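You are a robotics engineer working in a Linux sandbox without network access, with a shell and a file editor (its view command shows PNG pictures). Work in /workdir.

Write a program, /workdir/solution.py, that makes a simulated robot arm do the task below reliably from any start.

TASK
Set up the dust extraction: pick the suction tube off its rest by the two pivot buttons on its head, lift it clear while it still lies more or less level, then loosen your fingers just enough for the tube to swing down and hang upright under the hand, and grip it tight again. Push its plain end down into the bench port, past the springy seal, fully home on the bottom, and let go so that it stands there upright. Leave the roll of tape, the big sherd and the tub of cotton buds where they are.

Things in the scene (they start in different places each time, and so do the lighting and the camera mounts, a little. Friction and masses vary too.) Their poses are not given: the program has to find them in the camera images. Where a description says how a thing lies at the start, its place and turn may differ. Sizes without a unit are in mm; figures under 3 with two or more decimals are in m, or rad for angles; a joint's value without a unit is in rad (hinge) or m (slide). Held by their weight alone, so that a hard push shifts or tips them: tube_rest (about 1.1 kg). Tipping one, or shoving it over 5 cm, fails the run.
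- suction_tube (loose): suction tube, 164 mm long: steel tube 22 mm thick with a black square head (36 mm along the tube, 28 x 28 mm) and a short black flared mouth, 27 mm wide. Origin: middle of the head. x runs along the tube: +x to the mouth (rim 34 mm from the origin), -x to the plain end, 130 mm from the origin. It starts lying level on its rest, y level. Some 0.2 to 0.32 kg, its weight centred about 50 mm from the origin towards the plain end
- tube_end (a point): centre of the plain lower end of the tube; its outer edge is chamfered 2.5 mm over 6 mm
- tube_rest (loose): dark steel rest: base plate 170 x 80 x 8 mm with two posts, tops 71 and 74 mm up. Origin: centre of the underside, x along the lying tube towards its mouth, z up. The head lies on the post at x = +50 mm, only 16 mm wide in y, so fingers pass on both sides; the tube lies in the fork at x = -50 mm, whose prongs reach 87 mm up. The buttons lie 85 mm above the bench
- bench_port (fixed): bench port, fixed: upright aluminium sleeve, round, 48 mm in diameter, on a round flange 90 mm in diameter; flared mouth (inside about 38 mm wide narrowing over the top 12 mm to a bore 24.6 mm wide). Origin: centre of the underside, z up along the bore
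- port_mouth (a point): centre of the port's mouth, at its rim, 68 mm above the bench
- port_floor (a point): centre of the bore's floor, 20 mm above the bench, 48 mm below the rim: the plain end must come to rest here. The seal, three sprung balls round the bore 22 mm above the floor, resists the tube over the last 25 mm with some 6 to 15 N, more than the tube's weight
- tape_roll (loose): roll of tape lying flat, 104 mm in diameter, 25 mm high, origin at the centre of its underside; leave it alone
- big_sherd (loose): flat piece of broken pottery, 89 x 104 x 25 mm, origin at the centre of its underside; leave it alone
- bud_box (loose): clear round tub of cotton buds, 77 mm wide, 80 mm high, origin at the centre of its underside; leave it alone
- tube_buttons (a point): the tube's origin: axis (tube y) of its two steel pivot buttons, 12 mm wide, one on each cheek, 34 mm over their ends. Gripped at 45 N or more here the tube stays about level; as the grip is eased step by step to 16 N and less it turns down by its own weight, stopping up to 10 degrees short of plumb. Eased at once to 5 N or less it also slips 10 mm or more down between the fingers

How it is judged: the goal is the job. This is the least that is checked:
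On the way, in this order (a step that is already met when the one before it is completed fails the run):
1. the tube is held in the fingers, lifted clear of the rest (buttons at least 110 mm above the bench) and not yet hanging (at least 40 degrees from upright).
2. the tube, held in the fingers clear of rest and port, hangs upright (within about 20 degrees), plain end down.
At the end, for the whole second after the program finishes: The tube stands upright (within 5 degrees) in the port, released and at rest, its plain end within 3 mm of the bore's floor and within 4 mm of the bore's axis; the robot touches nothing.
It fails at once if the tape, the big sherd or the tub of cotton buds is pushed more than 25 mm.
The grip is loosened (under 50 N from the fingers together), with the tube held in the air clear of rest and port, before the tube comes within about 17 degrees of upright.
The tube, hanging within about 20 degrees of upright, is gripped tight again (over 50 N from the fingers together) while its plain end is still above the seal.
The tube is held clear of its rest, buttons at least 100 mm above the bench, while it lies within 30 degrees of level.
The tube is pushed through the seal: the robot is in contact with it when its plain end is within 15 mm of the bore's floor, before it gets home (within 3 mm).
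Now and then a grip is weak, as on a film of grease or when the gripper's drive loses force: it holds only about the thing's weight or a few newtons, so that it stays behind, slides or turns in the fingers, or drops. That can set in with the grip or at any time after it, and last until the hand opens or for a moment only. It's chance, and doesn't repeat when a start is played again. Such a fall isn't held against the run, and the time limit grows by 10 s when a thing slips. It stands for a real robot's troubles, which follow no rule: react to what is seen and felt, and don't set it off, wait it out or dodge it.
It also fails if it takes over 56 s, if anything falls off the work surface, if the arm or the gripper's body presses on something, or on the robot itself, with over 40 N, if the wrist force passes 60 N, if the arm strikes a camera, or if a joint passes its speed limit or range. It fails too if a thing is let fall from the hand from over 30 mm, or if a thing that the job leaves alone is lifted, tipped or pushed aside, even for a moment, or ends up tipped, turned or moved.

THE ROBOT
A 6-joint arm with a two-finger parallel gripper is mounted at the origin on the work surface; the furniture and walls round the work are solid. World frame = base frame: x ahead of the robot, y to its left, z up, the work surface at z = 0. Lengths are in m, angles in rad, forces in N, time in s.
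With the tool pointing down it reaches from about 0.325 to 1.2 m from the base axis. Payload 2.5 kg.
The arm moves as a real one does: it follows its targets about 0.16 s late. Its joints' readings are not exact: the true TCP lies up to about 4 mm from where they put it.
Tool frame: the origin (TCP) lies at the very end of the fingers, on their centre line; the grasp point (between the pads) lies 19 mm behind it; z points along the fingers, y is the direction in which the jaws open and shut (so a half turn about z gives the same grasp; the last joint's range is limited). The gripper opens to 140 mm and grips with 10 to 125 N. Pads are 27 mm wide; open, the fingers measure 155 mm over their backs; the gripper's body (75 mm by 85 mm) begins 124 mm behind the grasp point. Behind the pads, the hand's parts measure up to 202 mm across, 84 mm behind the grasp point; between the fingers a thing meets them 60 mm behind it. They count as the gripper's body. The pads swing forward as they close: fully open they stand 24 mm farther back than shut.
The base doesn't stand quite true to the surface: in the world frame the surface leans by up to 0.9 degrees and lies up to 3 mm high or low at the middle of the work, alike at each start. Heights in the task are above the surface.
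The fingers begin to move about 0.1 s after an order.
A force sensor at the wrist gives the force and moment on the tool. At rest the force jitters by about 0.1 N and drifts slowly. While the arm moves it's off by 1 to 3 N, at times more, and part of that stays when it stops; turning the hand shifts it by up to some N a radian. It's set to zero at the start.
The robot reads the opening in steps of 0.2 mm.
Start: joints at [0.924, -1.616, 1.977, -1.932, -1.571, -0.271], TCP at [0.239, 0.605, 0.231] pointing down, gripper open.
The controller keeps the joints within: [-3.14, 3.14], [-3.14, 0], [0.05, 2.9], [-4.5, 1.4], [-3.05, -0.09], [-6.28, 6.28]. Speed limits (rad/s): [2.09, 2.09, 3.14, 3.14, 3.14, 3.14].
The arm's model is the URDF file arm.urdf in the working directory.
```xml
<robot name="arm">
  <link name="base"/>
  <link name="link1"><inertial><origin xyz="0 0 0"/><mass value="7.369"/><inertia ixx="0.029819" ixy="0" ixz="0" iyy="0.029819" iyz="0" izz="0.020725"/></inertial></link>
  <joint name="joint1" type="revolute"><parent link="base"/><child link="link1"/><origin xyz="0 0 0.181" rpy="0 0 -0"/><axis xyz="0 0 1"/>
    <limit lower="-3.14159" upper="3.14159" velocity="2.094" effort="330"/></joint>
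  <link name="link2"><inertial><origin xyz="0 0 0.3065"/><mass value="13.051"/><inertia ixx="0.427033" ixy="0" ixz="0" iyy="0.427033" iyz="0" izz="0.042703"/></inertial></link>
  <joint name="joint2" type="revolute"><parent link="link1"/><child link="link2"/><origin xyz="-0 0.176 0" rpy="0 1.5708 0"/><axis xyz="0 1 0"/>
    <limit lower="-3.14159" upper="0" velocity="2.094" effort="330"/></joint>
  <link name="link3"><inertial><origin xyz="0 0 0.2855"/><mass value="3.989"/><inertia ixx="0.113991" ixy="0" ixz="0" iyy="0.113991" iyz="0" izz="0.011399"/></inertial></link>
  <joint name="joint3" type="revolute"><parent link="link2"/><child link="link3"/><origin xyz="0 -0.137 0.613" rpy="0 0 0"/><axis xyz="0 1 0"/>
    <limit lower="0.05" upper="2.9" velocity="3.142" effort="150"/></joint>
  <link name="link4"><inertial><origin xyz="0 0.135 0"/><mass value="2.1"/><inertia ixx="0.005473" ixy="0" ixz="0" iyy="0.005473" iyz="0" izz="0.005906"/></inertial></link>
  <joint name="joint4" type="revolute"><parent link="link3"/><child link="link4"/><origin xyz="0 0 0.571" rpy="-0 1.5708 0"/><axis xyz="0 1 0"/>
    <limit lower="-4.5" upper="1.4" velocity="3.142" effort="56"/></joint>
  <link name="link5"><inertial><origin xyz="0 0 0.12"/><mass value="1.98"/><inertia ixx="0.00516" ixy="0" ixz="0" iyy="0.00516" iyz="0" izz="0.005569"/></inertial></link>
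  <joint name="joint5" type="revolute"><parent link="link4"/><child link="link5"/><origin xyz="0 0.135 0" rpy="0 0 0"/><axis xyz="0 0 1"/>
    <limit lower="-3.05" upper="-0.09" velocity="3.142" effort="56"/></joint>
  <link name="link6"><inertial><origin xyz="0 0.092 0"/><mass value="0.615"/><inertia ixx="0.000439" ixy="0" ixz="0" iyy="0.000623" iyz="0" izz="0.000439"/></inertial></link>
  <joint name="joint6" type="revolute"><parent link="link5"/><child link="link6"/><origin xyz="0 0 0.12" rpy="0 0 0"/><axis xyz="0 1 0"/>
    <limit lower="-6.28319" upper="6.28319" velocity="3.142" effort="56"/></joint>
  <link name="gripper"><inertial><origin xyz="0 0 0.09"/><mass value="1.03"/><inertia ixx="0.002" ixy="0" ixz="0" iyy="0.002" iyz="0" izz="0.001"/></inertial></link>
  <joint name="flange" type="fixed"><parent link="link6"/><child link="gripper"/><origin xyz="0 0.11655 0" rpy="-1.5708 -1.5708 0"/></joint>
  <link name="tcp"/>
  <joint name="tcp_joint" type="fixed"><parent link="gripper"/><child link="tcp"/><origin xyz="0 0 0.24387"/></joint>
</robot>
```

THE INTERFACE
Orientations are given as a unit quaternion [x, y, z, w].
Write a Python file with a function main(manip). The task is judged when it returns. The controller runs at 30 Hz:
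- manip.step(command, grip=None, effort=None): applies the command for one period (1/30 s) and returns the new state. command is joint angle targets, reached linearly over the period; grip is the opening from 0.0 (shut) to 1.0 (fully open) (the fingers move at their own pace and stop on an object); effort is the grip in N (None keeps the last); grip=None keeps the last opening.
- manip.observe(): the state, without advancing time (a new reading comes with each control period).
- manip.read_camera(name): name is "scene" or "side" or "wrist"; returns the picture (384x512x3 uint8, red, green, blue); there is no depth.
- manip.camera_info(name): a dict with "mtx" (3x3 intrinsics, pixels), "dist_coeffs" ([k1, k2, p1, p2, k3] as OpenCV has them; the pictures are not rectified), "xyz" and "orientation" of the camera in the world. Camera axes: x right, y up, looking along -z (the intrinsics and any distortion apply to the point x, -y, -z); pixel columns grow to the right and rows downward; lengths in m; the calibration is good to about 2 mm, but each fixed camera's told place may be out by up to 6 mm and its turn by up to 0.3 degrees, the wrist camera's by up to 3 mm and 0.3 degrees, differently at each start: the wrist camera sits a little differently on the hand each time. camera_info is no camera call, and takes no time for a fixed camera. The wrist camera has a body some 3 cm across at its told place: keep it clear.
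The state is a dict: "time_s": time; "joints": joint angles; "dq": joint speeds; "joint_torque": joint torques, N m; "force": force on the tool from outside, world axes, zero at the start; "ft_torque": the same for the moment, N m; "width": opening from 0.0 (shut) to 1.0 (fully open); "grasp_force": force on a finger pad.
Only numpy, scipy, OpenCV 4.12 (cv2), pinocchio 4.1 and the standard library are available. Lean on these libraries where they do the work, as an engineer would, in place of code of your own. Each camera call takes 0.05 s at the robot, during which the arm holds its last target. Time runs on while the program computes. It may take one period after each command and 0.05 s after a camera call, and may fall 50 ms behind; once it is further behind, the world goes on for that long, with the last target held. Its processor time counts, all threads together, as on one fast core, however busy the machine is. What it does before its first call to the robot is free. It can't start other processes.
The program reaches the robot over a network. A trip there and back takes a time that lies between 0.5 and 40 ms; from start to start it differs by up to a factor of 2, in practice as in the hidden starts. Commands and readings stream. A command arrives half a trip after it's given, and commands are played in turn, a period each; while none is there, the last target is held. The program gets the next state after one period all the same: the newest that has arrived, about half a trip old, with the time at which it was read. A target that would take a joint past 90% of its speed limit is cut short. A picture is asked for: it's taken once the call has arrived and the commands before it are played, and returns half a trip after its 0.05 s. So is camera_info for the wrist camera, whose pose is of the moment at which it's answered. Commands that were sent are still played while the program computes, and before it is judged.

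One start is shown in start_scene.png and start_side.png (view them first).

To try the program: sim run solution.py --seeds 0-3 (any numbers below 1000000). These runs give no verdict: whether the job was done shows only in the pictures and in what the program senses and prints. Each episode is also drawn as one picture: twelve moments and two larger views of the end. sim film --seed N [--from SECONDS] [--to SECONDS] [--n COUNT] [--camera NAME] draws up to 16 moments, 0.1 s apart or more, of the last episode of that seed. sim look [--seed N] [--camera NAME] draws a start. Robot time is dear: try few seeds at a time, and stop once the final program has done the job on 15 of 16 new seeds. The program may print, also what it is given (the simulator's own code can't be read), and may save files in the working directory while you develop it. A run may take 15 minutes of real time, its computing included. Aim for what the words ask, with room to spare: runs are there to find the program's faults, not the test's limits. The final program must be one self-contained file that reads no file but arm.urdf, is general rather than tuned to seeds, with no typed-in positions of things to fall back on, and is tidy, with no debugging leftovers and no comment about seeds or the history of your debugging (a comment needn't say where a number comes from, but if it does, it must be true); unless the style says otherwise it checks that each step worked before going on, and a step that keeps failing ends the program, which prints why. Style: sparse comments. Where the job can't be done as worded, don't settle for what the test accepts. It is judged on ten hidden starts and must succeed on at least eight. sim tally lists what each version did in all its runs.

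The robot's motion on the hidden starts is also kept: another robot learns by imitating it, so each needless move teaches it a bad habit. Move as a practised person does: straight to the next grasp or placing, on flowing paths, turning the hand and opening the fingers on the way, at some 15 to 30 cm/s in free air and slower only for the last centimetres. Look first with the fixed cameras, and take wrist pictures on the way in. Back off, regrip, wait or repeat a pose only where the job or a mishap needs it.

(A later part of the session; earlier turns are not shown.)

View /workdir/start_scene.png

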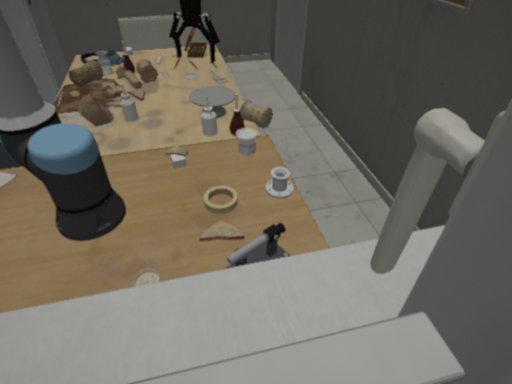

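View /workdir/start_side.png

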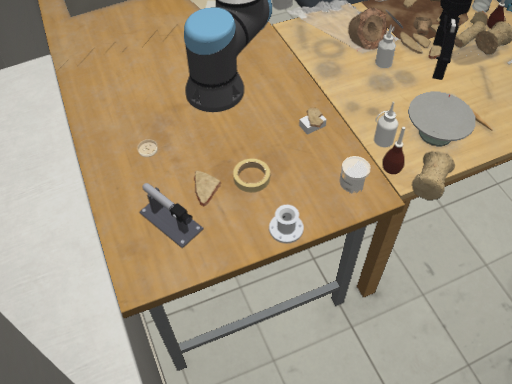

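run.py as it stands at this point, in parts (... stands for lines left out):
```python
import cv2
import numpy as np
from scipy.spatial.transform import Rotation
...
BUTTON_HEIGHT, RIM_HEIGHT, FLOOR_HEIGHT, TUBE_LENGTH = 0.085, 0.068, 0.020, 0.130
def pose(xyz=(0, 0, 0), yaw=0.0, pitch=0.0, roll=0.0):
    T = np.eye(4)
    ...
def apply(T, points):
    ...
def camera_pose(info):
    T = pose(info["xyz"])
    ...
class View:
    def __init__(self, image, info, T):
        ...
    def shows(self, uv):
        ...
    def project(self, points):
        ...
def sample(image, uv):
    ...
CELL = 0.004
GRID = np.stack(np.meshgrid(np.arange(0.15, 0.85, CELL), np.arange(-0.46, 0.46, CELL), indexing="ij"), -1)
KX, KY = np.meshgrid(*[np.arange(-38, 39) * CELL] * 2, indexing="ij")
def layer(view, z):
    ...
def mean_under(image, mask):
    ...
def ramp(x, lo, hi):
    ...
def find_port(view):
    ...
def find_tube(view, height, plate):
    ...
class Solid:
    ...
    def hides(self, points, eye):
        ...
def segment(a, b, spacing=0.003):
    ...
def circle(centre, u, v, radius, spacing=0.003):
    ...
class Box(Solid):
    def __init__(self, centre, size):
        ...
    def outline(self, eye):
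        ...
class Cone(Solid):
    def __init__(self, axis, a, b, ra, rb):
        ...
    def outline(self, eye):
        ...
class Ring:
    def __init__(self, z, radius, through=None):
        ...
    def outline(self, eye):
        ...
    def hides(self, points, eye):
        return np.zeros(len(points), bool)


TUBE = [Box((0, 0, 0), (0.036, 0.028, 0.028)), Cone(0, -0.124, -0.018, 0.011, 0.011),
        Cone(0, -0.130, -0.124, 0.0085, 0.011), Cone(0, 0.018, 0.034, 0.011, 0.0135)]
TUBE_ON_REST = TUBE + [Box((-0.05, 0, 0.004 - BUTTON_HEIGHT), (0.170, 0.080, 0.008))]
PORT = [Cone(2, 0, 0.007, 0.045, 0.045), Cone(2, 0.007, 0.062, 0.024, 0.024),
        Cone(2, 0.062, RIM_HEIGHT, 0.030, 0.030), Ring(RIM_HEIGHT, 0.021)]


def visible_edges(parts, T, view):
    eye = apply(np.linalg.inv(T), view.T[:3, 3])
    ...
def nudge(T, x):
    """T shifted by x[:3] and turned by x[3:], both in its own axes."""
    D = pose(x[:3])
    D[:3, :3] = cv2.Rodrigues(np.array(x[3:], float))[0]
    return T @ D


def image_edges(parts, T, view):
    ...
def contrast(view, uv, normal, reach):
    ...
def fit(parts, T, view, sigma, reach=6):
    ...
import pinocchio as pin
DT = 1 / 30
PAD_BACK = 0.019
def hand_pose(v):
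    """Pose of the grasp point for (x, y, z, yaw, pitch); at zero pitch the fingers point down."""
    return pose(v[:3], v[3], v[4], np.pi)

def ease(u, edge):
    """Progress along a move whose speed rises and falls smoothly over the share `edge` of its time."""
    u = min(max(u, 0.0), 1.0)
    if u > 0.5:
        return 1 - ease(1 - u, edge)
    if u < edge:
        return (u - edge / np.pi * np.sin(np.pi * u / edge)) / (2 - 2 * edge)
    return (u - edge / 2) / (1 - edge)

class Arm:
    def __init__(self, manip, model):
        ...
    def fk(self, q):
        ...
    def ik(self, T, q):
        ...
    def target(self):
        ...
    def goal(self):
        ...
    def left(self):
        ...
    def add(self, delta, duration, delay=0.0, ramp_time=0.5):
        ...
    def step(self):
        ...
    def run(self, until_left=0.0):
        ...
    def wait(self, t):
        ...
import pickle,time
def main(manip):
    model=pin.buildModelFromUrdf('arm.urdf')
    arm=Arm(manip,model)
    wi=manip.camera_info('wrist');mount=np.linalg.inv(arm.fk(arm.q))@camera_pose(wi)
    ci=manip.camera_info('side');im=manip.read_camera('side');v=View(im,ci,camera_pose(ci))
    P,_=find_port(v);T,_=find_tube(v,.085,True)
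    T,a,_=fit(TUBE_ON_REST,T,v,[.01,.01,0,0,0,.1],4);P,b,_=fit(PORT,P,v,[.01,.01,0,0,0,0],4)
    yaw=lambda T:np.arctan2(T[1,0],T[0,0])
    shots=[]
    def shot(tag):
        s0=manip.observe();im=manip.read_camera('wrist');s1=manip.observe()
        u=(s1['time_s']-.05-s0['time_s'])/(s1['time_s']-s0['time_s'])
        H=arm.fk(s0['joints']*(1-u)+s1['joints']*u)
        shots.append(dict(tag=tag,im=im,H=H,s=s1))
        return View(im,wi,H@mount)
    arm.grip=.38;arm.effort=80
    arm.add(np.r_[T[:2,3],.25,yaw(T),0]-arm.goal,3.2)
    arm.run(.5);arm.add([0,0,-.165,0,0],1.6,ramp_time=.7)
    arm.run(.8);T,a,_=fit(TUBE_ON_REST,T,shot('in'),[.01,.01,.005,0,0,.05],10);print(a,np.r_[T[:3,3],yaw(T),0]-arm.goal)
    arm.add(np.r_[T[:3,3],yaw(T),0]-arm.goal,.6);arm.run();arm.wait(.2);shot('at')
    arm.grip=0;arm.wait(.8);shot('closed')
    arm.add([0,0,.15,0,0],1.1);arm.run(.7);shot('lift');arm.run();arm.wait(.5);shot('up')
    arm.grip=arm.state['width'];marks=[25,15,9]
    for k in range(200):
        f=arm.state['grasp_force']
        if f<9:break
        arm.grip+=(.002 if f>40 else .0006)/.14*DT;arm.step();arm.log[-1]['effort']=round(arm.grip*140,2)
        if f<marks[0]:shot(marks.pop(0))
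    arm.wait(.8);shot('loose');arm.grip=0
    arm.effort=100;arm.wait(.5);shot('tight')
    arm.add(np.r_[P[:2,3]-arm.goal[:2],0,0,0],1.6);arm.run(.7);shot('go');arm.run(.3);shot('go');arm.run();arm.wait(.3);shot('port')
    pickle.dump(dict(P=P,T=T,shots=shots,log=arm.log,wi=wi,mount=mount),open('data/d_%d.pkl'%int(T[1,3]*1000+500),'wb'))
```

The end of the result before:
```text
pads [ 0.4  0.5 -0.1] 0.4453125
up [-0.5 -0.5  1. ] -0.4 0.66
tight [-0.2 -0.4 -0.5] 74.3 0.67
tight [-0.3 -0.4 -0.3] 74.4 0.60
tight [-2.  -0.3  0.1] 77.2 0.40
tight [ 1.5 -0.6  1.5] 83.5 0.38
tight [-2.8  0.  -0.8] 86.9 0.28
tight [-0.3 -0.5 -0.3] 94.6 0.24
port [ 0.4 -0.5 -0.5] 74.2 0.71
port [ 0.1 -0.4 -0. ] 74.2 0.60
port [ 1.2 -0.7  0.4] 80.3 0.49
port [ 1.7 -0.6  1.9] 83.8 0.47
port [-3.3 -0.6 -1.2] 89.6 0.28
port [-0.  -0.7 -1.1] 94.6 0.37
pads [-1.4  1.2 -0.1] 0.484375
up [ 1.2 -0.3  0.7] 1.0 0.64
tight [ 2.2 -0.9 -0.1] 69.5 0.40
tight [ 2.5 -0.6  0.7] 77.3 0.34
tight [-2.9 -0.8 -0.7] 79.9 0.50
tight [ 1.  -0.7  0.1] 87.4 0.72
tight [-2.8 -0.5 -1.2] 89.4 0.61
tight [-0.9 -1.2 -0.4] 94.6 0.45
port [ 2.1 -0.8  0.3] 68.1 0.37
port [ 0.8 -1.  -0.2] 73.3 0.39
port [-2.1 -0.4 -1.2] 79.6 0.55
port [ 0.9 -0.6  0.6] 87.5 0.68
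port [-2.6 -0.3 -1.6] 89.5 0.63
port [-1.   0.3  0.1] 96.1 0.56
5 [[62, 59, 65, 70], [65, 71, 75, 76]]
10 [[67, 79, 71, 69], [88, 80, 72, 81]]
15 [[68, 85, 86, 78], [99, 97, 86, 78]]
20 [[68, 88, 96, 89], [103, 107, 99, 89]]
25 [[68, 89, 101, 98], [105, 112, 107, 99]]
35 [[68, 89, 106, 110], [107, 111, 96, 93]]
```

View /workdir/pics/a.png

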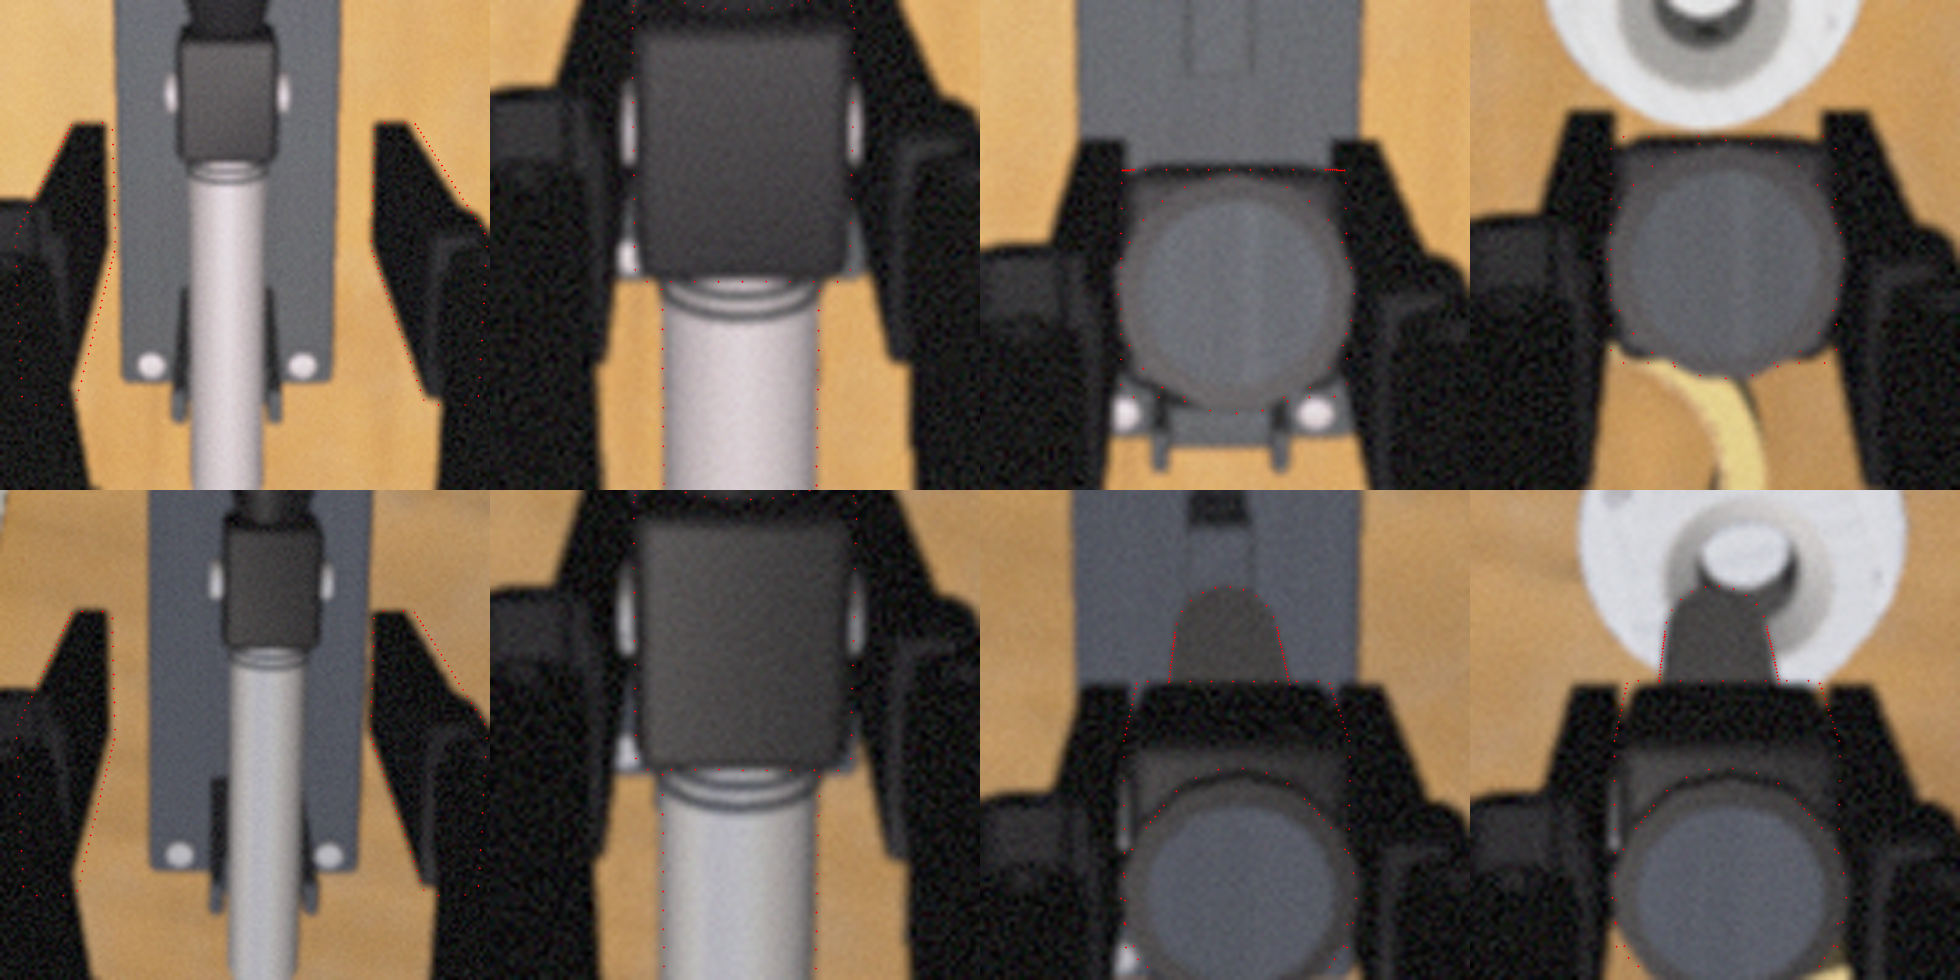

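```bash
cd /workdir; cat > sw.py <<'E'
import numpy as np
def sim(F0,r,Fe,w2=108):
    p=w=t=0
    while t<3:
        F=max(Fe,F0*np.exp(-r*t));net=np.cos(p)
        if w==0 and abs(net)<=F/F0: t+=1e-3;continue
        s=np.sign(w) if w else np.sign(net);w1=w+w2*(net-s*F/F0)*1e-3
        w=0 if w1*s<0 else w1;p+=w*1e-3;t+=1e-3
    return round(np.degrees(p))
for r in (.9,1.1,1.3,1.5): print(r,[[sim(F0,r,Fe) for F0 in (9,12,16,20)] for Fe in (6,5,4)])
E
python sw.py
cat > solution.py <<'E'
"""Pick the suction tube off its rest, let it swing upright in the fingers and push it home in the bench port."""
from collections import deque

import cv2
import numpy as np
import pinocchio as pin
from scipy.spatial.transform import Rotation

cv2.setNumThreads(1)

DT = 1 / 30
ARM_LAG = 0.18
SHUTTER = 0.05
PAD_BACK = 0.019
STROKE = 0.140
PAD_STIFFNESS = 17800.0  # N per metre of commanded opening, measured

BUTTON_HEIGHT, LYING_HEIGHT, TUBE_LENGTH = 0.085, 0.014, 0.130
RIM_HEIGHT, SEAL_HEIGHT, FLOOR_HEIGHT = 0.068, 0.045, 0.020

CARRY_HEIGHT = 0.235
OPENING = 0.054
SPEED, TURN_SPEED = 0.28, 1.2
LIFT_GRIP, PUSH_GRIP = 70.0, 100.0
HOME_FORCE = 22.0
TRIES = 4


class Failure(Exception):
    """The job cannot go on."""


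class Mishap(Exception):
    """A step went wrong; the job goes on from wherever the tube is now."""


# ---------------------------------------------------------------- geometry

def pose(xyz=(0, 0, 0), yaw=0.0, pitch=0.0, roll=0.0):
    T = np.eye(4)
    T[:3, :3] = Rotation.from_euler("ZYX", [yaw, pitch, roll]).as_matrix()
    T[:3, 3] = xyz
    return T


def nudge(T, x):
    """T shifted by x[:3] and turned by x[3:], both in its own axes."""
    D = np.eye(4)
    D[:3, :3], D[:3, 3] = cv2.Rodrigues(np.array(x[3:], float))[0], x[:3]
    return T @ D


def apply(T, points):
    return np.asarray(points) @ T[:3, :3].T + T[:3, 3]


def heading(T):
    return np.arctan2(T[1, 0], T[0, 0])


def ramp(x, lo, hi):
    return np.clip((x - lo) / (hi - lo), 0, 1)


def hand_pose(v):
    """Pose of the grasp point for (x, y, z, yaw, pitch); at zero pitch the fingers point down."""
    return pose(v[:3], v[3], v[4], np.pi)


def in_hand(droop, slip=0.0):
    """Pose of the tube in the hand, swung down by `droop` and slid towards the fingertips by `slip`."""
    return pose([0, 0, slip], roll=np.pi) @ pose(pitch=-droop)


def lean(held):
    """The pitch of the hand at which the held tube is plumb."""
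    return np.arctan2(-held[0, 0], -held[2, 0])


def plain_end(tube):
    return apply(tube, [-TUBE_LENGTH, 0, 0])


# ---------------------------------------------------------------- shape models
# An outline is an array of points, each followed by the edge's direction there.

def segment(a, b):
    length = np.linalg.norm(b - a)
    n = max(2, int(length / 0.003))
    return np.hstack([a + np.outer((np.arange(n) + 0.5) / n, b - a), np.tile((b - a) / length, (n, 1))])


def circle(axis, height, radius):
    w, u, v = np.roll(np.eye(3), -axis, 0)
    a = np.linspace(0, 2 * np.pi, int(2 * np.pi * radius / 0.002), endpoint=False)[:, None]
    return np.hstack([height * w + radius * (np.cos(a) * u + np.sin(a) * v), np.cos(a) * v - np.sin(a) * u])


class Convex:
    planes: np.ndarray

    def hides(self, points, eye):
        n, d = self.planes[:, :3], self.planes[:, 3] - 4e-4
        gap, rate = d - points @ n.T, (eye - points) @ n.T
        t = gap / np.where(np.abs(rate) < 1e-9, 1e-9, rate)
        return np.where(rate < -1e-9, t, 0).max(1).clip(0) < np.where(rate > -1e-9, t, 1).min(1)


class Box(Convex):
    def __init__(self, centre, size):
        centre, half = np.array(centre, float), np.array(size) / 2
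        n = np.vstack([np.eye(3), -np.eye(3)])
        self.planes = np.c_[n, n @ centre + np.tile(half, 2)]
        self.edges = {}
        for i in range(6):
            for j in range(i):
                if i % 3 != j % 3:
                    mid, along = centre + (n[i] + n[j]) * half, np.cross(n[i], n[j]) * half
                    self.edges[i, j] = segment(mid - along, mid + along)

    def outline(self, eye):
        front = self.planes[:, :3] @ eye > self.planes[:, 3]
        return np.vstack([edge for (i, j), edge in self.edges.items() if front[i] != front[j]])


class Cone(Convex):
    def __init__(self, axis, a, b, ra, rb):
        self.w, self.u, self.v = np.roll(np.eye(3), -axis, 0)
        self.a, self.b, self.ra, self.rb, self.slope = a, b, ra, rb, (rb - ra) / (b - a)
        self.rims = circle(axis, a, ra), circle(axis, b, rb)
        t = np.linspace(0, 2 * np.pi, 16, endpoint=False)[:, None]
        n = np.cos(t) * self.u + np.sin(t) * self.v - self.slope * self.w
        sides = np.c_[n, np.full(16, 0.98 * ra - self.slope * a)]
        self.planes = np.vstack([sides, np.r_[self.w, b], np.r_[-self.w, -a]])

    def outline(self, eye):
        w, u, v, edges = self.w, self.u, self.v, []
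        for rim, h, r, cap_seen in ((self.rims[0], self.a, self.ra, eye @ w < self.a),
                                    (self.rims[1], self.b, self.rb, eye @ w > self.b)):
            normal = (rim[:, :3] - h * w) / r - self.slope * w
            edges.append(rim[(((eye - rim[:, :3]) * normal).sum(1) > 0) != cap_seen])
        graze = (self.ra + self.slope * (eye @ w - self.a)) / np.hypot(eye @ u, eye @ v)
        if abs(graze) < 1:
            for t in np.arctan2(eye @ v, eye @ u) + np.array([-1, 1]) * np.arccos(graze):
                out = np.cos(t) * u + np.sin(t) * v
                edges.append(segment(self.a * w + self.ra * out, self.b * w + self.rb * out))
        return np.vstack(edges)


class Ring:
    def __init__(self, axis, height, radius):
        self.points = circle(axis, height, radius)

    def outline(self, eye):
        return self.points

    def hides(self, points, eye):
        return np.zeros(len(points), bool)


TUBE = [Box((0, 0, 0), (0.036, 0.028, 0.028)), Cone(0, -0.124, -0.018, 0.011, 0.011),
        Cone(0, -TUBE_LENGTH, -0.124, 0.0085, 0.011), Cone(0, 0.018, 0.034, 0.011, 0.0135)]
HANGING_TUBE = TUBE + [Ring(0, 0.034, 0.011)]
TUBE_ON_REST = TUBE + [Box((-0.05, 0, 0.004 - BUTTON_HEIGHT), (0.170, 0.080, 0.008))]
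PORT = [Cone(2, 0, 0.007, 0.045, 0.045), Cone(2, 0.007, 0.062, 0.024, 0.024),
        Cone(2, 0.062, RIM_HEIGHT, 0.030, 0.030), Ring(2, RIM_HEIGHT, 0.021)]


# ---------------------------------------------------------------- vision

def camera_pose(info):
    T = pose(info["xyz"])
    T[:3, :3] = Rotation.from_quat(info["orientation"]).as_matrix() @ np.diag([1, -1, -1])
    return T


def sample(image, uv):
    return cv2.remap(image, uv.astype(np.float32), None, cv2.INTER_LINEAR, borderMode=cv2.BORDER_REPLICATE)


class View:
    """A picture, the pose it was taken from, and the part of it that is not blocked."""

    def __init__(self, image, info, T):
        self.image, self.K, self.k1, self.T = image.astype(np.float32), info["mtx"], info["dist_coeffs"][0], T
        self.clear = np.zeros(image.shape[:2], np.uint8)
        self.clear[4:-4, 4:-4] = 1

    def project(self, points):
        c = (points - self.T[:3, 3]) @ self.T[:3, :3]
        n = c[..., :2] / c[..., 2:]
        n = n * (1 + self.k1 * np.minimum((n * n).sum(-1, keepdims=True), 1.5))
        return n * np.diag(self.K)[:2] + self.K[:2, 2]

    def block_fingers(self, hand, width):
        corners = [[0.016, 0.002 - width / 2, PAD_BACK], [0.016, width / 2 - 0.002, PAD_BACK], [0.035, 0, -0.112]]
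        (left, top), (right, _), (_, palm) = self.project(apply(hand, corners)).astype(int)
        self.clear[top:, :left] = self.clear[top:, right:] = self.clear[palm:] = 0

    def block(self, parts, T):
        eye = apply(np.linalg.inv(T), self.T[:3, 3])
        for part in parts:
            hull = cv2.convexHull(self.project(apply(T, part.outline(eye)[:, :3])).round().astype(np.int32))
            cv2.fillConvexPoly(self.clear, hull, 0)
            cv2.polylines(self.clear, [hull], True, 0, 5)

    def edges(self, parts, T):
        """The model's visible edge points, their pixels and normals, and the share of them in the clear."""
        eye = apply(np.linalg.inv(T), self.T[:3, 3])
        outlines = [part.outline(eye) for part in parts]
        owner = np.repeat(np.arange(len(parts)), [len(o) for o in outlines])
        edges = np.vstack(outlines)
        edges = edges[np.all([~p.hides(edges[:, :3], eye) | (owner == k) for k, p in enumerate(parts)], 0)]
        uv = self.project(apply(T, edges[:, :3]))
        along = self.project(apply(T, edges[:, :3] + 1e-4 * edges[:, 3:])) - uv
        normal = along[:, ::-1] * [1, -1] / (np.linalg.norm(along, axis=1, keepdims=True) + 1e-12)
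        keep = sample(self.clear, uv[None])[0] > 0
        return edges[keep, :3], uv[keep], normal[keep], keep.mean()


def fit(parts, T, view, sigma, reach):
    """Fit a model to the edges within `reach` pixels; sigma is the doubt in each of the pose's six freedoms.

    Returns the pose and the share of the model's edge points that lie on an edge in the picture."""
    sigma, x = np.array(sigma, float), np.zeros(6)
    free = np.flatnonzero(sigma)
    prior = np.diag(1 / sigma[free] ** 2)
    for k, span in enumerate((reach, 4, 3, 2)):
        points, uv, normal, shown = view.edges(parts, nudge(T, x))
        if shown < 0.35:
            return T, 0.0
        J = np.stack([((view.project(apply(nudge(T, x + 1e-5 * np.eye(6)[i]), points)) - uv) * normal).sum(1)
                      for i in free], 1) / 1e-5
        profile = sample(view.image, uv[:, None] + np.arange(-span - 2, span + 3)[:, None] * normal[:, None])
        strength = np.linalg.norm(profile[:, 2:] - profile[:, :-2], axis=2)
        rows, offsets, expected = np.arange(len(uv)), np.arange(-span, span + 1), np.zeros(len(uv))
        if k == 0:
            shifts = np.mgrid[-span:span + 1, -span:span + 1].reshape(2, -1).T
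            moved = shifts[np.hypot(*shifts.T) <= span] @ normal.T
            votes = np.sqrt(np.minimum(strength, 80))[rows, np.rint(moved).astype(int) + span + 1].sum(1)
            expected = moved[votes.argmax()]
        peak = (strength[:, 1:-1] >= strength[:, :-2]) & (strength[:, 1:-1] >= strength[:, 2:])
        best = (peak * strength[:, 1:-1] * np.exp(-0.5 * ((offsets - expected[:, None]) / 2.2) ** 2)).argmax(1)
        a, b, c = (strength[rows, best + i] for i in range(3))
        error = offsets[best] + np.clip(0.5 * (a - c) / (a - 2 * b + c - 1e-6), -0.5, 0.5)
        trust, residual = ramp(b, 8, 25) * peak[rows, best], error - expected
        for _ in range(4):
            w = 0.3 * trust / (1 + (residual / (1.5 if k < 2 else 0.6)) ** 2)
            dx = np.linalg.solve(J.T @ (w[:, None] * J) + prior, J.T @ (w * error) - prior @ x[free])
            residual = error - J @ dx
        x[free] += dx
    return nudge(T, x), float(np.mean((np.abs(residual) < 1) * ramp(trust, 0.1, 0.5)))


def best_fit(parts, guesses, view, sigma, reach):
    return max((fit(parts, T, view, sigma, reach) for T in guesses), key=lambda result: result[1])


CELL = 0.005
GRID = np.stack(np.meshgrid(np.arange(0.15, 0.85, CELL), np.arange(-0.46, 0.46, CELL), indexing="ij"), -1)
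KX, KY = np.meshgrid(*[np.arange(-31, 32) * CELL] * 2, indexing="ij")


def layer(view, z):
    """Greyness (0 on wood) and brightness relative to wood of the plane at height z, seen from above."""
    uv = view.project(np.dstack([GRID, np.full(GRID.shape[:2], z)]))
    rgb, clear = sample(view.image, uv), sample(view.clear, uv) > 0
    warmth, level = (rgb[..., 0] - rgb[..., 2]) / (rgb[..., 0] + 25), rgb.mean(-1)
    wood = clear & (warmth >= min(0.3, np.percentile(warmth[clear], 80)))
    grey = ramp(warmth / np.median(warmth[wood]), 0.8, 0.45) * clear
    return grey.astype(np.float32), np.where(clear, level / np.median(level[wood]), 1).astype(np.float32)


def mean_under(image, inside, outside=None):
    kernel = inside / inside.sum() - (0 if outside is None else outside / outside.sum())
    return cv2.filter2D(image, -1, kernel.astype(np.float32), borderType=cv2.BORDER_REPLICATE)


def search_port(view):
    r = np.hypot(KX, KY)
    grey, level = layer(view, 0.007)
    score = mean_under(grey * ramp(level, 0.9, 1.3), (r > 0.030) & (r < 0.043))
    score -= mean_under(grey, (r > 0.050) & (r < 0.062))
    grey, level = layer(view, RIM_HEIGHT)
    hollow = 1 - mean_under(level, r < 0.013) / mean_under(level, (r > 0.021) & (r < 0.028))
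    score += 2 * np.clip(hollow, 0, 0.3) + mean_under(grey, r < 0.028)
    return pose([*GRID[np.unravel_index(score.argmax(), score.shape)], 0])


def search_tube(view, on_rest, count):
    """The `count` likeliest poses of the tube, lying on its rest or on the bench."""
    height = BUTTON_HEIGHT if on_rest else LYING_HEIGHT
    grey, level = layer(view, height)
    steel, black = grey * ramp(level, 0.7, 1.0), ramp(level, 0.8, 0.4)
    grey, level = layer(view, 0.008)
    plate = grey * ramp(level, 1.1, 0.85)
    yaws, scores = np.radians(np.arange(0, 360, 10)), []
    for yaw in yaws:
        x, y = KX * np.cos(yaw) + KY * np.sin(yaw), np.abs(KY * np.cos(yaw) - KX * np.sin(yaw))
        shaft, head = (x > -0.128) & (x < -0.022), (x > -0.016) & (x < 0.030) & (y < 0.013)
        score = mean_under(steel, shaft & (y < 0.008), shaft & (y > 0.015) & (y < 0.027))
        score += 0.7 * mean_under(black, head, None if on_rest else np.abs(np.hypot(x - 0.007, y) - 0.04) < 0.005)
        if on_rest:
            beyond = np.maximum(np.abs(x + 0.05) - 0.085, y - 0.04)
            score += mean_under(plate, beyond < 0, (beyond > 0.004) & (beyond < 0.016))
        scores.append(score)
    scores, found = np.array(scores), []
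    for _ in range(count):
        k, i, j = np.unravel_index(scores.argmax(), scores.shape)
        found.append(pose([*GRID[i, j], height], yaws[k]))
        scores[np.arange(k - 2, k + 3) % len(yaws), max(i - 4, 0):i + 5, max(j - 4, 0):j + 5] = -np.inf
    return found


# ---------------------------------------------------------------- motion

def ease(u, edge):
    """Progress along a move whose speed rises and falls smoothly over the share `edge` of its time."""
    u = min(max(u, 0.0), 1.0)
    if u > 0.5:
        return 1 - ease(1 - u, edge)
    if u < edge:
        return (u - edge / np.pi * np.sin(np.pi * u / edge)) / (2 - 2 * edge)
    return (u - edge / 2) / (1 - edge)


class Arm:
    """Moves the grasp point in (x, y, z, yaw, pitch). Moves that overlap in time add up, which rounds corners."""

    def __init__(self, manip):
        self.model = pin.buildModelFromUrdf("arm.urdf")
        self.data, self.frame = self.model.createData(), self.model.getFrameId("tcp")
        self.manip, self.state = manip, manip.observe()
        self.q = np.array(self.state["joints"])
        self.base = np.array([*self.hand[:3, 3], heading(self.hand), 0.0])
        self.moves, self.clock, self.opening, self.effort = [], 0.0, STROKE, LIFT_GRIP
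        self.wrenches = deque([np.zeros(6)], maxlen=6)
        self.wrist = manip.camera_info("wrist")
        self.mount = np.linalg.inv(self.hand) @ camera_pose(self.wrist)

    def fk(self, q):
        pin.framesForwardKinematics(self.model, self.data, q)
        return nudge(self.data.oMf[self.frame].homogeneous, [0, 0, -PAD_BACK, 0, 0, 0])

    def ik(self, T):
        goal, q = pin.SE3(nudge(T, [0, 0, PAD_BACK, 0, 0, 0])), self.q
        for _ in range(3):
            J = pin.computeFrameJacobian(self.model, self.data, q, self.frame)
            pin.framesForwardKinematics(self.model, self.data, q)
            q = q + np.linalg.solve(J, pin.log(self.data.oMf[self.frame].actInv(goal)).vector)
        if np.any(q < self.model.lowerPositionLimit) or np.any(q > self.model.upperPositionLimit):
            raise Failure("the move leaves the arm's range")
        return q

    @property
    def hand(self):
        return self.fk(self.state["joints"])

    @property
    def width(self):
        return self.state["width"] * STROKE

    @property
    def wrench(self):
        return np.mean(self.wrenches, 0)

    @property
    def target(self):
        return self.base + sum(d * ease((self.clock - t) / T, edge) for d, t, T, edge in self.moves)

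    @property
    def goal(self):
        return self.base + sum(move[0] for move in self.moves)

    @property
    def left(self):
        return max([0.0] + [t + T - self.clock for _, t, T, _ in self.moves])

    def shift(self, delta, at_least=0.0, rise=0.55):
        delta = np.array(delta, float)
        cruise = max(np.linalg.norm(delta[:3]) / SPEED, np.abs(delta[3:]).max() / TURN_SPEED)
        duration = max(cruise + rise, at_least)
        self.moves.append((delta, self.clock, duration, min(0.5, rise / duration)))

    def move(self, goal, at_least=0.0, rise=0.55):
        delta = goal - self.goal
        delta[3] = (delta[3] + np.pi) % (2 * np.pi) - np.pi
        self.shift(delta, at_least, rise)

    def move_z(self, z, at_least=0.0, rise=0.55):
        self.shift([0, 0, z - self.goal[2], 0, 0], at_least, rise)

    def brake(self):
        """Replace the moves under way by a short run-out."""
        now, duration = self.target, 0.25
        self.clock += DT
        run_out = (self.target - now) / DT * duration
        self.base, self.moves = now - run_out / 2, [(run_out, self.clock - DT - duration, 2 * duration, 0.5)]
        self.clock -= DT

    def step(self):
        self.clock += DT
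        self.q = self.ik(hand_pose(self.target))
        self.state = self.manip.step(self.q, self.opening / STROKE, self.effort)
        self.wrenches.append(np.r_[self.state["force"], self.state["ft_torque"]])

    def run(self, until_left=0.0, watch=None):
        while self.left > until_left + 1e-6:
            self.step()
            if watch:
                watch()

    def wait(self, seconds):
        for _ in range(round(seconds / DT)):
            self.step()

    def look(self):
        """A wrist picture and the hand's pose at the moment it was taken."""
        before = self.manip.observe()
        image = self.manip.read_camera("wrist")
        after = self.state = self.manip.observe()
        late = min(1.0, SHUTTER / max(after["time_s"] - before["time_s"], 1e-3))
        hand = self.fk(late * np.array(before["joints"]) + (1 - late) * np.array(after["joints"]))
        return View(image, self.wrist, hand @ self.mount), hand

    def look_past_fingers(self):
        view, hand = self.look()
        view.block_fingers(hand, self.width)
        return view

    def look_fixed(self, name):
        info = self.manip.camera_info(name)
        return View(self.manip.read_camera(name), info, camera_pose(info))

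    def close(self, effort):
        self.opening, self.effort = 0.0, effort
        for _ in range(20):
            self.step()
            if self.state["grasp_force"] > 0.8 * effort:
                break
        self.wait(2 * DT)

    def open(self):
        self.opening = OPENING
        for _ in range(30):
            self.step()
            if self.width > OPENING - 0.008:
                break


# ---------------------------------------------------------------- the job

class Job:
    def __init__(self, manip):
        self.arm = Arm(manip)
        self.place = "rest"  # where the tube is: rest, bench or port
        self.tube = self.port = self.held = None

    def survey(self):
        for camera in ("side", "scene"):
            view = self.arm.look_fixed(camera)
            if self.port is None:
                port, match = fit(PORT, search_port(view), view, [0.01, 0.01, 0, 0, 0, 0], 4)
                self.port = port if match > 0.45 else None
            if self.tube is None:
                tube, match = best_fit(TUBE_ON_REST, search_tube(view, True, 2), view, [0.01, 0.01, 0, 0, 0, 0.1], 4)
                self.tube = tube if match > 0.45 else None
            if self.port is not None and self.tube is not None:
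                return
        raise Failure("the fixed cameras do not show both the tube and the port")

    def check_held(self):
        if self.arm.width < 0.018:
            raise Mishap("the tube has left the fingers")

    def refine_lying(self, reach):
        view = self.arm.look_past_fingers()
        if self.place == "rest":
            tube, match = fit(TUBE_ON_REST, self.tube, view, [0.01, 0.01, 0.005, 0, 0, 0.05], reach)
            tube, _ = fit(TUBE, tube, view, [0.002, 0.001, 0, 0, 0, 0.01], 4)
        else:
            tube, match = fit(TUBE, self.tube, view, [0.01, 0.01, 0.004, 0, 0.05, 0.08], reach)
        if match > 0.4:
            self.tube = tube
        return match > 0.4

    def grasp_pose(self):
        low = 0.010 if self.place == "bench" else 0.0  # keeps the fingertips off the bench
        return np.array([*self.tube[:2, 3], self.tube[2, 3] + low, heading(self.tube), 0.0])

    def reach(self):
        """Arc over to the lying tube and down round its head, correcting the aim on the way."""
        arm = self.arm
        arm.opening = OPENING
        grasp = self.grasp_pose()
        arm.move(np.r_[grasp[:2], arm.goal[2], grasp[3:]])
        arm.run(0.75)
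        arm.move_z(grasp[2] + 0.075)
        arm.run(0.25)
        if not self.refine_lying(14):
            arm.run()
            arm.wait(ARM_LAG)
            if not self.refine_lying(20):
                raise Mishap("the wrist camera does not show the tube where it should lie")
        self.descend()

    def descend(self):
        arm = self.arm
        grasp, rest = self.grasp_pose(), arm.wrench[2]

        def watch():
            if arm.state["force"][2] - rest > 14:
                raise Mishap("the fingers met something on the way down")

        arm.move(np.r_[grasp[:2], arm.goal[2], grasp[3:]], rise=0.4)
        arm.move_z(grasp[2], 0.9)
        arm.run(watch=watch)
        arm.wait(0.1)

    def lift(self):
        """Grip the buttons and lift; if the tube does not come up level, set it down and grip afresh."""
        arm = self.arm
        for _ in range(TRIES):
            start, jaw_axis, unloaded = arm.goal, arm.hand[:3, 1], arm.wrench[3:]
            arm.close(LIFT_GRIP)
            self.check_held()
            if arm.state["grasp_force"] > 0.6 * LIFT_GRIP:
                arm.move_z(CARRY_HEIGHT, 1.1)
                while arm.hand[2, 3] < start[2] + 0.028 and arm.left > 0:
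                    arm.step()
                moment = (np.mean(list(arm.wrenches)[-3:], 0)[3:] - unloaded) @ jaw_axis
                if moment > 0.08 and arm.state["grasp_force"] > 0.6 * LIFT_GRIP:
                    return
                arm.brake()
                arm.run()
                view, hand = arm.look()
                tube, match = fit(TUBE, hand @ in_hand(0, self.tube[2, 3] - start[2]), view,
                                  [0.003, 0.003, 0.003, 0, 0.05, 0], 5)
                if match > 0.5 and abs(tube[2, 0]) < 0.15 and arm.state["grasp_force"] > 0.6 * LIFT_GRIP:
                    arm.move_z(CARRY_HEIGHT)
                    return
                self.set_down(start[2])
            print("weak grip: gripping again")
            arm.open()
            arm.wait(0.2)
            if not self.refine_lying(14):
                raise Mishap("the tube is no longer where it lay")
            if np.abs(self.grasp_pose() - arm.goal)[:3].max() > 0.002:
                arm.move(self.grasp_pose())
                arm.run()
                arm.wait(ARM_LAG)
        raise Failure("the grip on the buttons stays weak")

    def set_down(self, z):
        arm = self.arm
        self.check_held()
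        rest = arm.wrench[2]
        while arm.goal[2] > z and arm.state["force"][2] - rest < 8:
            arm.base[2] -= 0.04 * DT
            arm.step()
        arm.wait(ARM_LAG)

    def swing(self, least):
        """Ease the grip by the opening, as the drive locks against a lower effort, then grip tight again.

        The force falls by a fixed share per second, so that light and heavy tubes swing alike."""
        arm = self.arm
        arm.opening = arm.width + 0.0003
        sent = deque([arm.opening], maxlen=5)
        for _ in range(90):
            force = arm.state["grasp_force"] - PAD_STIFFNESS * (arm.opening - sent[0])
            if force < least:
                break
            arm.opening += force * (5.0 if force > 24 else 1.2) * DT / PAD_STIFFNESS
            sent.append(arm.opening)
            arm.step()
        arm.wait(0.3)
        arm.close(PUSH_GRIP)
        self.check_held()

    def measure_held(self, view, hand):
        """Find how the tube hangs in the hand, starting from how it last hung."""
        sigma = [0.003, 0.003, 0.003, 0, 0.08, 0.004]
        searches = [[in_hand(a, slip) for a in np.radians(np.arange(66, 115, 6))] for slip in (0, 0.009, -0.012)]
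        searches.append([in_hand(a) for a in np.radians(np.arange(0, 61, 6))])
        if self.held is not None:
            searches.insert(0, [self.held])
        tube, match = None, 0.0
        for guesses in searches:
            found = best_fit(HANGING_TUBE, [hand @ g for g in guesses], view, sigma, 5)
            if found[1] > match:
                tube, match = found
            if match > 0.62:
                break
        if match < 0.45:
            raise Mishap("the wrist camera does not show the tube in the fingers")
        self.held = np.linalg.inv(hand) @ tube

    def measure_port(self, view, hand, reach):
        view.block_fingers(hand, self.arm.width)
        view.block(TUBE, hand @ self.held)
        port, match = fit(PORT, self.port, view, [0.01, 0.01, 0.003, 0, 0, 0], reach)
        if match > 0.4:
            self.port = port
        return match > 0.4

    def over_port(self, height):
        """The hand's pose that holds the tube plumb over the port with its plain end at this height."""
        turn = np.array([0, 0, 0, self.arm.goal[3], lean(self.held)])
        turn[:3] = self.port[:3, 3] + [0, 0, height] - plain_end(hand_pose(turn) @ self.held)
        return turn

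    def carry(self):
        """Carry the tube to the port, letting it swing upright on the way."""
        arm = self.arm
        self.held = None
        while arm.target[2] < 0.14:
            arm.step()
        arm.move(np.r_[self.port[:2, 3], CARRY_HEIGHT, arm.goal[3], 0], 2.3, 0.8)
        while arm.target[2] < 0.19:
            arm.step()
        self.check_held()
        for least in (5.5, 4.5, 3.5):
            self.swing(least)
            arm.run(watch=self.check_held)
            view, hand = arm.look()
            self.measure_held(view, hand)
            if abs(lean(self.held)) < np.radians(16):
                break
            self.held = None
        else:
            raise Failure("the tube does not swing upright")
        if not self.measure_port(view, hand, 14):
            raise Failure("the wrist camera does not show the port")

    def line_up(self):
        """Bring the plain end plumb over the mouth, and check by a picture that it is there."""
        arm = self.arm
        for _ in range(TRIES):
            arm.move(self.over_port(RIM_HEIGHT + 0.012), 0.7)
            arm.run(watch=self.check_held)
            view, hand = arm.look()
            self.measure_held(view, hand)
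            self.measure_port(view, hand, 6)
            error = self.over_port(RIM_HEIGHT + 0.012) - arm.goal
            if np.hypot(*error[:2]) < 0.004 and abs(error[4]) < 0.04:
                arm.shift(error * [1, 1, 0, 0, 1], rise=0.3)
                return
        raise Failure("the tube does not stay lined up with the port")

    def push(self):
        """Push down, yielding sideways, until the floor is felt. False if the tube slides in the fingers instead."""
        arm = self.arm
        home, rest, speed = self.over_port(FLOOR_HEIGHT)[2], arm.wrench[:3], 0.0
        while True:
            force, to_go = arm.state["force"] - rest, arm.target[2] - home
            if force[2] > HOME_FORCE:
                break
            if to_go < -0.008 or (to_go < SEAL_HEIGHT - FLOOR_HEIGHT and arm.state["grasp_force"] < 25):
                return False
            speed = min(speed + 0.2 * DT, np.interp(to_go, [0.003, 0.012], [0.008, 0.04]))
            side = np.hypot(*force[:2])
            arm.base[:2] += force[:2] * max(0.0, 1 - 2.0 / (side + 1e-9)) * 0.0008 * DT
            arm.base[2] -= speed * DT
            arm.step()
            self.check_held()
        if to_go > 0.008:
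            arm.move_z(home + RIM_HEIGHT - FLOOR_HEIGHT + 0.012)
            arm.run()
            raise Mishap("the tube jammed on the way in")
        return True

    def standing_tube(self):
        """The tube's pose if the wrist camera shows it standing in the port, else None."""
        view, _ = self.arm.look()
        guesses = [pose(self.port[:3, 3] + [0, 0, z + TUBE_LENGTH], self.arm.goal[3], -np.pi / 2)
                   for z in np.linspace(FLOOR_HEIGHT, SEAL_HEIGHT, 4)]
        tube, match = best_fit(HANGING_TUBE, guesses, view, [0.004, 0.003, 0.003, 0, 0.03, 0.03], 8)
        return tube if match > 0.45 else None

    def regrip_in_port(self):
        """Take the standing tube by its buttons afresh and draw it back just clear of the seal."""
        arm = self.arm
        arm.open()
        arm.wait(0.2)
        tube = self.standing_tube()
        if tube is None:
            raise Mishap("the tube is not standing in the port")
        arm.move(np.r_[tube[:3, 3], arm.goal[3], 0])
        arm.run()
        arm.wait(0.1)
        arm.close(PUSH_GRIP)
        self.check_held()
        self.held = np.linalg.inv(arm.hand) @ tube
        self.measure_held(*arm.look())
        arm.move(self.over_port(SEAL_HEIGHT + 0.006))
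        arm.run()

    def seat(self):
        arm = self.arm
        for _ in range(TRIES):
            if self.push():
                self.place = "port"
                arm.open()
                arm.shift([0, 0, 0.075, 0, 0])
                arm.run()
                arm.wait(ARM_LAG)
                if self.standing_tube() is None:
                    raise Mishap("the tube is not standing in the port")
                return
            print("the tube slid in the fingers: gripping again")
            self.regrip_in_port()
        raise Failure("the tube cannot be pushed home")

    def find_again(self):
        raise Failure("lost")

    def run(self):
        self.survey()
        for _ in range(TRIES):
            try:
                self.reach()
                self.lift()
                self.carry()
                self.line_up()
                self.seat()
                return
            except Mishap as mishap:
                print(mishap)
                self.find_again()
        raise Failure("too many mishaps")


def main(manip):
    try:
        Job(manip).run()
        print("done: the tube stands home in the port")
    except Failure as failure:
        print("gave up:", failure)
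E
cat > dbg.py <<'E'

import pickle,sys,time,os
np.set_printoptions(precision=1,suppress=True,linewidth=200)
_LOG=[];_SH=[];_FITS=[]
_step=Arm.step
def _s(self):
    _step(self);f=sys._getframe(1)
    while not isinstance(f.f_locals.get('self'),Job) and f.f_back: f=f.f_back
    _LOG.append(dict(self.state,tgt=self.target,hand=self.hand,op=self.opening,fn=f.f_code.co_name))
Arm.step=_s
_vi=View.__init__
def _v(self,image,info,T):
    _vi(self,image,info,T);self.n=len(_SH);_SH.append(dict(im=image,info=info,T=T,t=_LOG[-1]['time_s'] if _LOG else 0,hand=_LOG[-1]['hand'] if _LOG else None))
View.__init__=_v
_fit=fit
def fit(parts,T,view,sigma,reach):
    r=_fit(parts,T,view,sigma,reach)
    _FITS.append((view.n,[k for k in('TUBE','HANGING_TUBE','TUBE_ON_REST','PORT') if globals()[k] is parts][0],T,r[0],r[1],view.clear.copy()))
    return r
def _wrap(name,after):
    f=getattr(Job,name)
    def g(self,*a):
        n=len(_FITS);r=f(self,*a)
        print('%.2f %s'%(self.arm.state['time_s'],name),after(self,r),'m=%.2f/%d'%(max([x[4] for x in _FITS[n:]]+[0]),len(_FITS)-n));return r
    setattr(Job,name,g)
_wrap('survey',lambda s,r:'%s %.0f port %s'%(s.tube[:3,3]*1e3,np.degrees(heading(s.tube)),s.port[:3,3]*1e3))
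_wrap('refine_lying',lambda s,r:'%s %.1f'%(s.tube[:3,3]*1e3,np.degrees(heading(s.tube))))
_wrap('measure_held',lambda s,r:'%s lean %.1f'%(s.held[:3,3]*1e3,np.degrees(lean(s.held))))
_wrap('measure_port',lambda s,r:'%s'%(s.port[:3,3]*1e3))
_wrap('push',lambda s,r:'%s tip-floor %s F %s'%(r,(plain_end(s.arm.hand@s.held)-s.port[:3,3]-[0,0,.02])*1e3,s.arm.state['force']))
_wrap('standing_tube',lambda s,r:None if r is None else 'tip-floor %s tilt %s'%((plain_end(r)-s.port[:3,3]-[0,0,.02])*1e3,np.degrees(r[:2,0])))
_main=main
def main(manip):
    if '_inject' in globals(): _inject()
    try: _main(manip)
    finally:
        n='data/r_%d_%d.pkl'%(time.time(),os.getpid());print(n)
        pickle.dump(dict(log=_LOG,shots=_SH,fits=_FITS),open(n,'wb'))
E
cat > go.sh <<'E'
cat solution.py dbg.py $2 > run.py; sim run run.py --seeds $1 | grep -v '^  printed'
E
cat > t6.py <<'E'
from solution import *
import pickle,glob,time
for f in sorted(glob.glob('data/g*')):
    im,ci=pickle.load(open(f,'rb'))['side'];v=View(im,ci,camera_pose(ci));t=time.time()
    P,a=fit(PORT,search_port(v),v,[.01,.01,0,0,0,0],4);r=[fit(TUBE_ON_REST,T,v,[.01,.01,0,0,0,.1],4) for T in search_tube(v,True,3)]
    print(P[:2,3].round(3),'%.2f'%a,r[0][0][:2,3].round(3),round(np.degrees(heading(r[0][0]))),['%.2f'%x[1] for x in r],'%.2f'%(time.time()-t))
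for f in sorted(glob.glob('data/d_*')):
    d=pickle.load(open(f,'rb'))
    for s in d['shots'][-5:]:
        v=View(s['im'],d['wi'],d['mount'])
        r=[fit(HANGING_TUBE,in_hand(a),v,[0.003, 0.003, 0.003, 0, 0.08, 0.004],5) for a in np.radians(np.arange(66,115,6))]
        r.sort(key=lambda x:-x[1]);print([((T[:3,3]*1e3).round(1).tolist(),round(float(np.degrees(lean(T))),1),round(m,2)) for T,m in r[:4]])
E
python t6.py
```

```text
0.9 [[75, 76, 76, 76], [76, 76, 76, 76], [76, 76, 76, 80]]
1.1 [[79, 82, 82, 82], [82, 82, 82, 82], [82, 82, 82, 82]]
1.3 [[81, 88, 88, 88], [87, 88, 88, 88], [88, 88, 88, 88]]
1.5 [[82, 92, 92, 92], [90, 92, 92, 92], [92, 92, 92, 92]]
[ 0.449 -0.049] 0.72 [0.561 0.026] -63 ['0.74', '0.48', '0.32'] 0.22
[ 0.567 -0.183] 0.81 [0.599 0.104] -32 ['0.77', '0.50', '0.51'] 0.22
[ 0.41  -0.162] 0.84 [0.539 0.037] -44 ['0.75', '0.45', '0.33'] 0.22
[ 0.607 -0.11 ] 0.79 [0.576 0.1  ] -44 ['0.84', '0.49', '0.41'] 0.22
[0.489 0.124] 0.76 [ 0.655 -0.206] 17 ['0.85', '0.66', '0.48'] 0.21
[0.535 0.214] 0.83 [ 0.508 -0.17 ] 52 ['0.81', '0.36', '0.37'] 0.22
[0.545 0.198] 0.77 [ 0.531 -0.249] -37 ['0.77', '0.43', '0.44'] 0.22
[ 0.555 -0.101] 0.79 [0.596 0.126] -38 ['0.79', '0.59', '0.47'] 0.20
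[ 0.6   -0.147] 0.83 [0.589 0.138] -12 ['0.86', '0.72', '0.50'] 0.22
[0.536 0.211] 0.78 [ 0.558 -0.189] -54 ['0.80', '0.42', '0.37'] 0.20
[0.52  0.166] 0.80 [ 0.537 -0.194] -4 ['0.81', '0.62', '0.51'] 0.24
[ 0.54  -0.104] 0.83 [0.57  0.238] 26 ['0.69', '0.44', '0.35'] 0.21
[([-0.6, 0.0, -0.1], -16.4, 0.56), ([-1.8, -2.0, -3.0], -24.0, 0.56), ([-0.7, 0.1, -2.5], -12.9, 0.44), ([-0.8, -1.9, -2.2], -8.8, 0.33)]
[([0.0, 0.0, 0.0], -15.5, 0.64), ([-2.0, 0.6, -1.4], -12.6, 0.52), ([-2.3, -0.1, -1.6], -24.8, 0.4), ([2.1, -0.2, 1.3], -5.6, 0.37)]
[([0.0, -0.1, 0.6], -15.7, 0.64), ([0.2, -0.1, -0.3], -13.8, 0.39), ([-1.2, 0.2, 0.9], -24.2, 0.37), ([1.9, -0.2, 1.7], -7.0, 0.36)]
[([0.6, -0.1, 0.2], -15.1, 0.65), ([-1.1, -0.1, 0.5], -13.1, 0.45), ([1.8, -0.2, 1.3], -7.6, 0.38), ([-1.1, 0.1, 0.7], -24.0, 0.35)]
[([0.1, -0.0, 0.6], -15.5, 0.64), ([-1.0, 0.0, 0.6], -13.0, 0.46), ([2.1, -0.1, 2.2], -6.2, 0.44), ([-1.4, -0.1, -0.5], -23.1, 0.42)]
[([-1.3, 0.7, 2.0], -2.8, 0.83), ([-1.3, 0.8, 2.1], -2.7, 0.82), ([-1.9, 0.7, -0.2], -11.4, 0.56), ([1.6, -1.7, -0.2], -18.9, 0.45)]
[([-0.6, 0.6, 0.7], -2.5, 0.78), ([-0.7, 0.6, 1.0], -2.5, 0.76), ([-0.5, -0.1, -1.9], -11.4, 0.46), ([1.7, -0.4, 0.3], -18.6, 0.43)]
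[([-0.7, 0.6, 1.3], -2.6, 0.8), ([-0.8, 0.5, 0.5], -2.5, 0.69), ([0.3, -0.9, 1.9], 4.8, 0.42), ([0.8, -0.3, 0.0], -12.1, 0.42)]
[([-0.6, 0.4, -3.2], -2.3, 0.65), ([1.5, 0.3, 0.9], -3.6, 0.61), ([-0.7, -0.2, -2.0], -11.4, 0.46), ([1.3, 0.1, -0.2], 6.0, 0.39)]
[([-0.8, 0.7, 1.4], -2.4, 0.74), ([-0.1, 0.6, 0.3], -2.5, 0.71), ([-0.8, -0.2, -2.0], -11.4, 0.53), ([-2.4, 1.5, 0.2], 6.0, 0.48)]
```

```bash
cd /workdir; sed -i 's/np.arange(66, 115, 6)/np.arange(68, 113, 4)/; s/else 1.2) \* DT/else 1.25) * DT/' solution.py; bash go.sh 3-4
cat > lg.py <<'E'
import pickle,sys,glob,numpy as np
np.set_printoptions(precision=1,suppress=True,linewidth=200)
d=pickle.load(open(glob.glob('data/r_*%s*'%sys.argv[1])[0],'rb'));a,b,k=map(float,sys.argv[2:5])
for l in [l for l in d['log'] if a<=l['time_s']<=b][::int(k)]:
    R=l['hand'][:3,:3];print('%.2f %-8s'%(l['time_s'],l['fn'][:8]),l['tgt'][:3]*1e3,l['hand'][:3,3]*1e3,'%.2f %.1f %.1f'%(l['op']*1e3,l['width']*140,l['grasp_force']),l['force']@R*[1,1,-1],'%.2f'%(l['ft_torque']@R[:,1]))
E
```

```text
seed 3: ran (14.44 s, 0.23 s of it while the program computed)
  peaks (forces smoothed over 0.04 s; joint_speed as a share of its limit): {'wrist_N': 28.39, 'joint_speed': 0.28}
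    0.00 survey [ 654.9 -206.3   85. ] 17 port [489.4 124.3   0. ] m=0.85/3
    3.99 refine_lying [ 653.3 -204.4   83.5] 17.2 m=0.75/2
    8.18 measure_held [-0.8  0.   3. ] lean 2.9 m=0.80/12
    8.18 measure_port [488.2 125.2  -0.9] m=0.67/1
    9.01 measure_held [-1.3  0.1  4.4] lean 3.1 m=0.79/1
    9.01 measure_port [488.  125.1  -1.7] m=0.78/1
    11.88 push True tip-floor [ 1.2 -0.  -4.1] F [-3.8  1.1 21.5] m=0.00/0
    13.14 standing_tube tip-floor [ 2.3  1.2 -3.7] tilt [-0.3 -0.3] m=0.68/4
    done: the tube stands home in the port
    data/r_1799213615_1560.pkl
seed 4: ran (15.47 s, 0.3 s of it while the program computed)
  peaks (forces smoothed over 0.04 s; joint_speed as a share of its limit): {'wrist_N': 27.35, 'joint_speed': 0.25}
    0.00 survey [595.7 125.6  85. ] -38 port [ 554.5 -100.9    0. ] m=0.80/3
    2.90 refine_lying [597.1 130.8  78.6] -38.6 m=0.83/2
    7.10 measure_held [-1.   0.2  1. ] lean -18.5 m=0.72/12
    8.99 measure_held [-1.2 -0.   0.6] lean -9.9 m=0.77/12
    8.99 measure_port [559.  -94.9   0.1] m=0.50/1
    9.82 measure_held [-1.4  0.1  1. ] lean -10.1 m=0.71/1
    9.82 measure_port [559.7 -95.5   0. ] m=0.49/1
    12.92 push True tip-floor [ 1.4 -0.9 -5.5] F [-4.3  0.8 22. ] m=0.00/0
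    14.18 standing_tube tip-floor [-1.3  0.3 -3.2] tilt [ 0.9 -0.4] m=0.60/4
    done: the tube stands home in the port
    data/r_1799213616_1561.pkl
seed 3 drawn, picture: /workdir/pics/film_20_3.png
seed 4 drawn, picture: /workdir/pics/film_20_4.png
2 run
```

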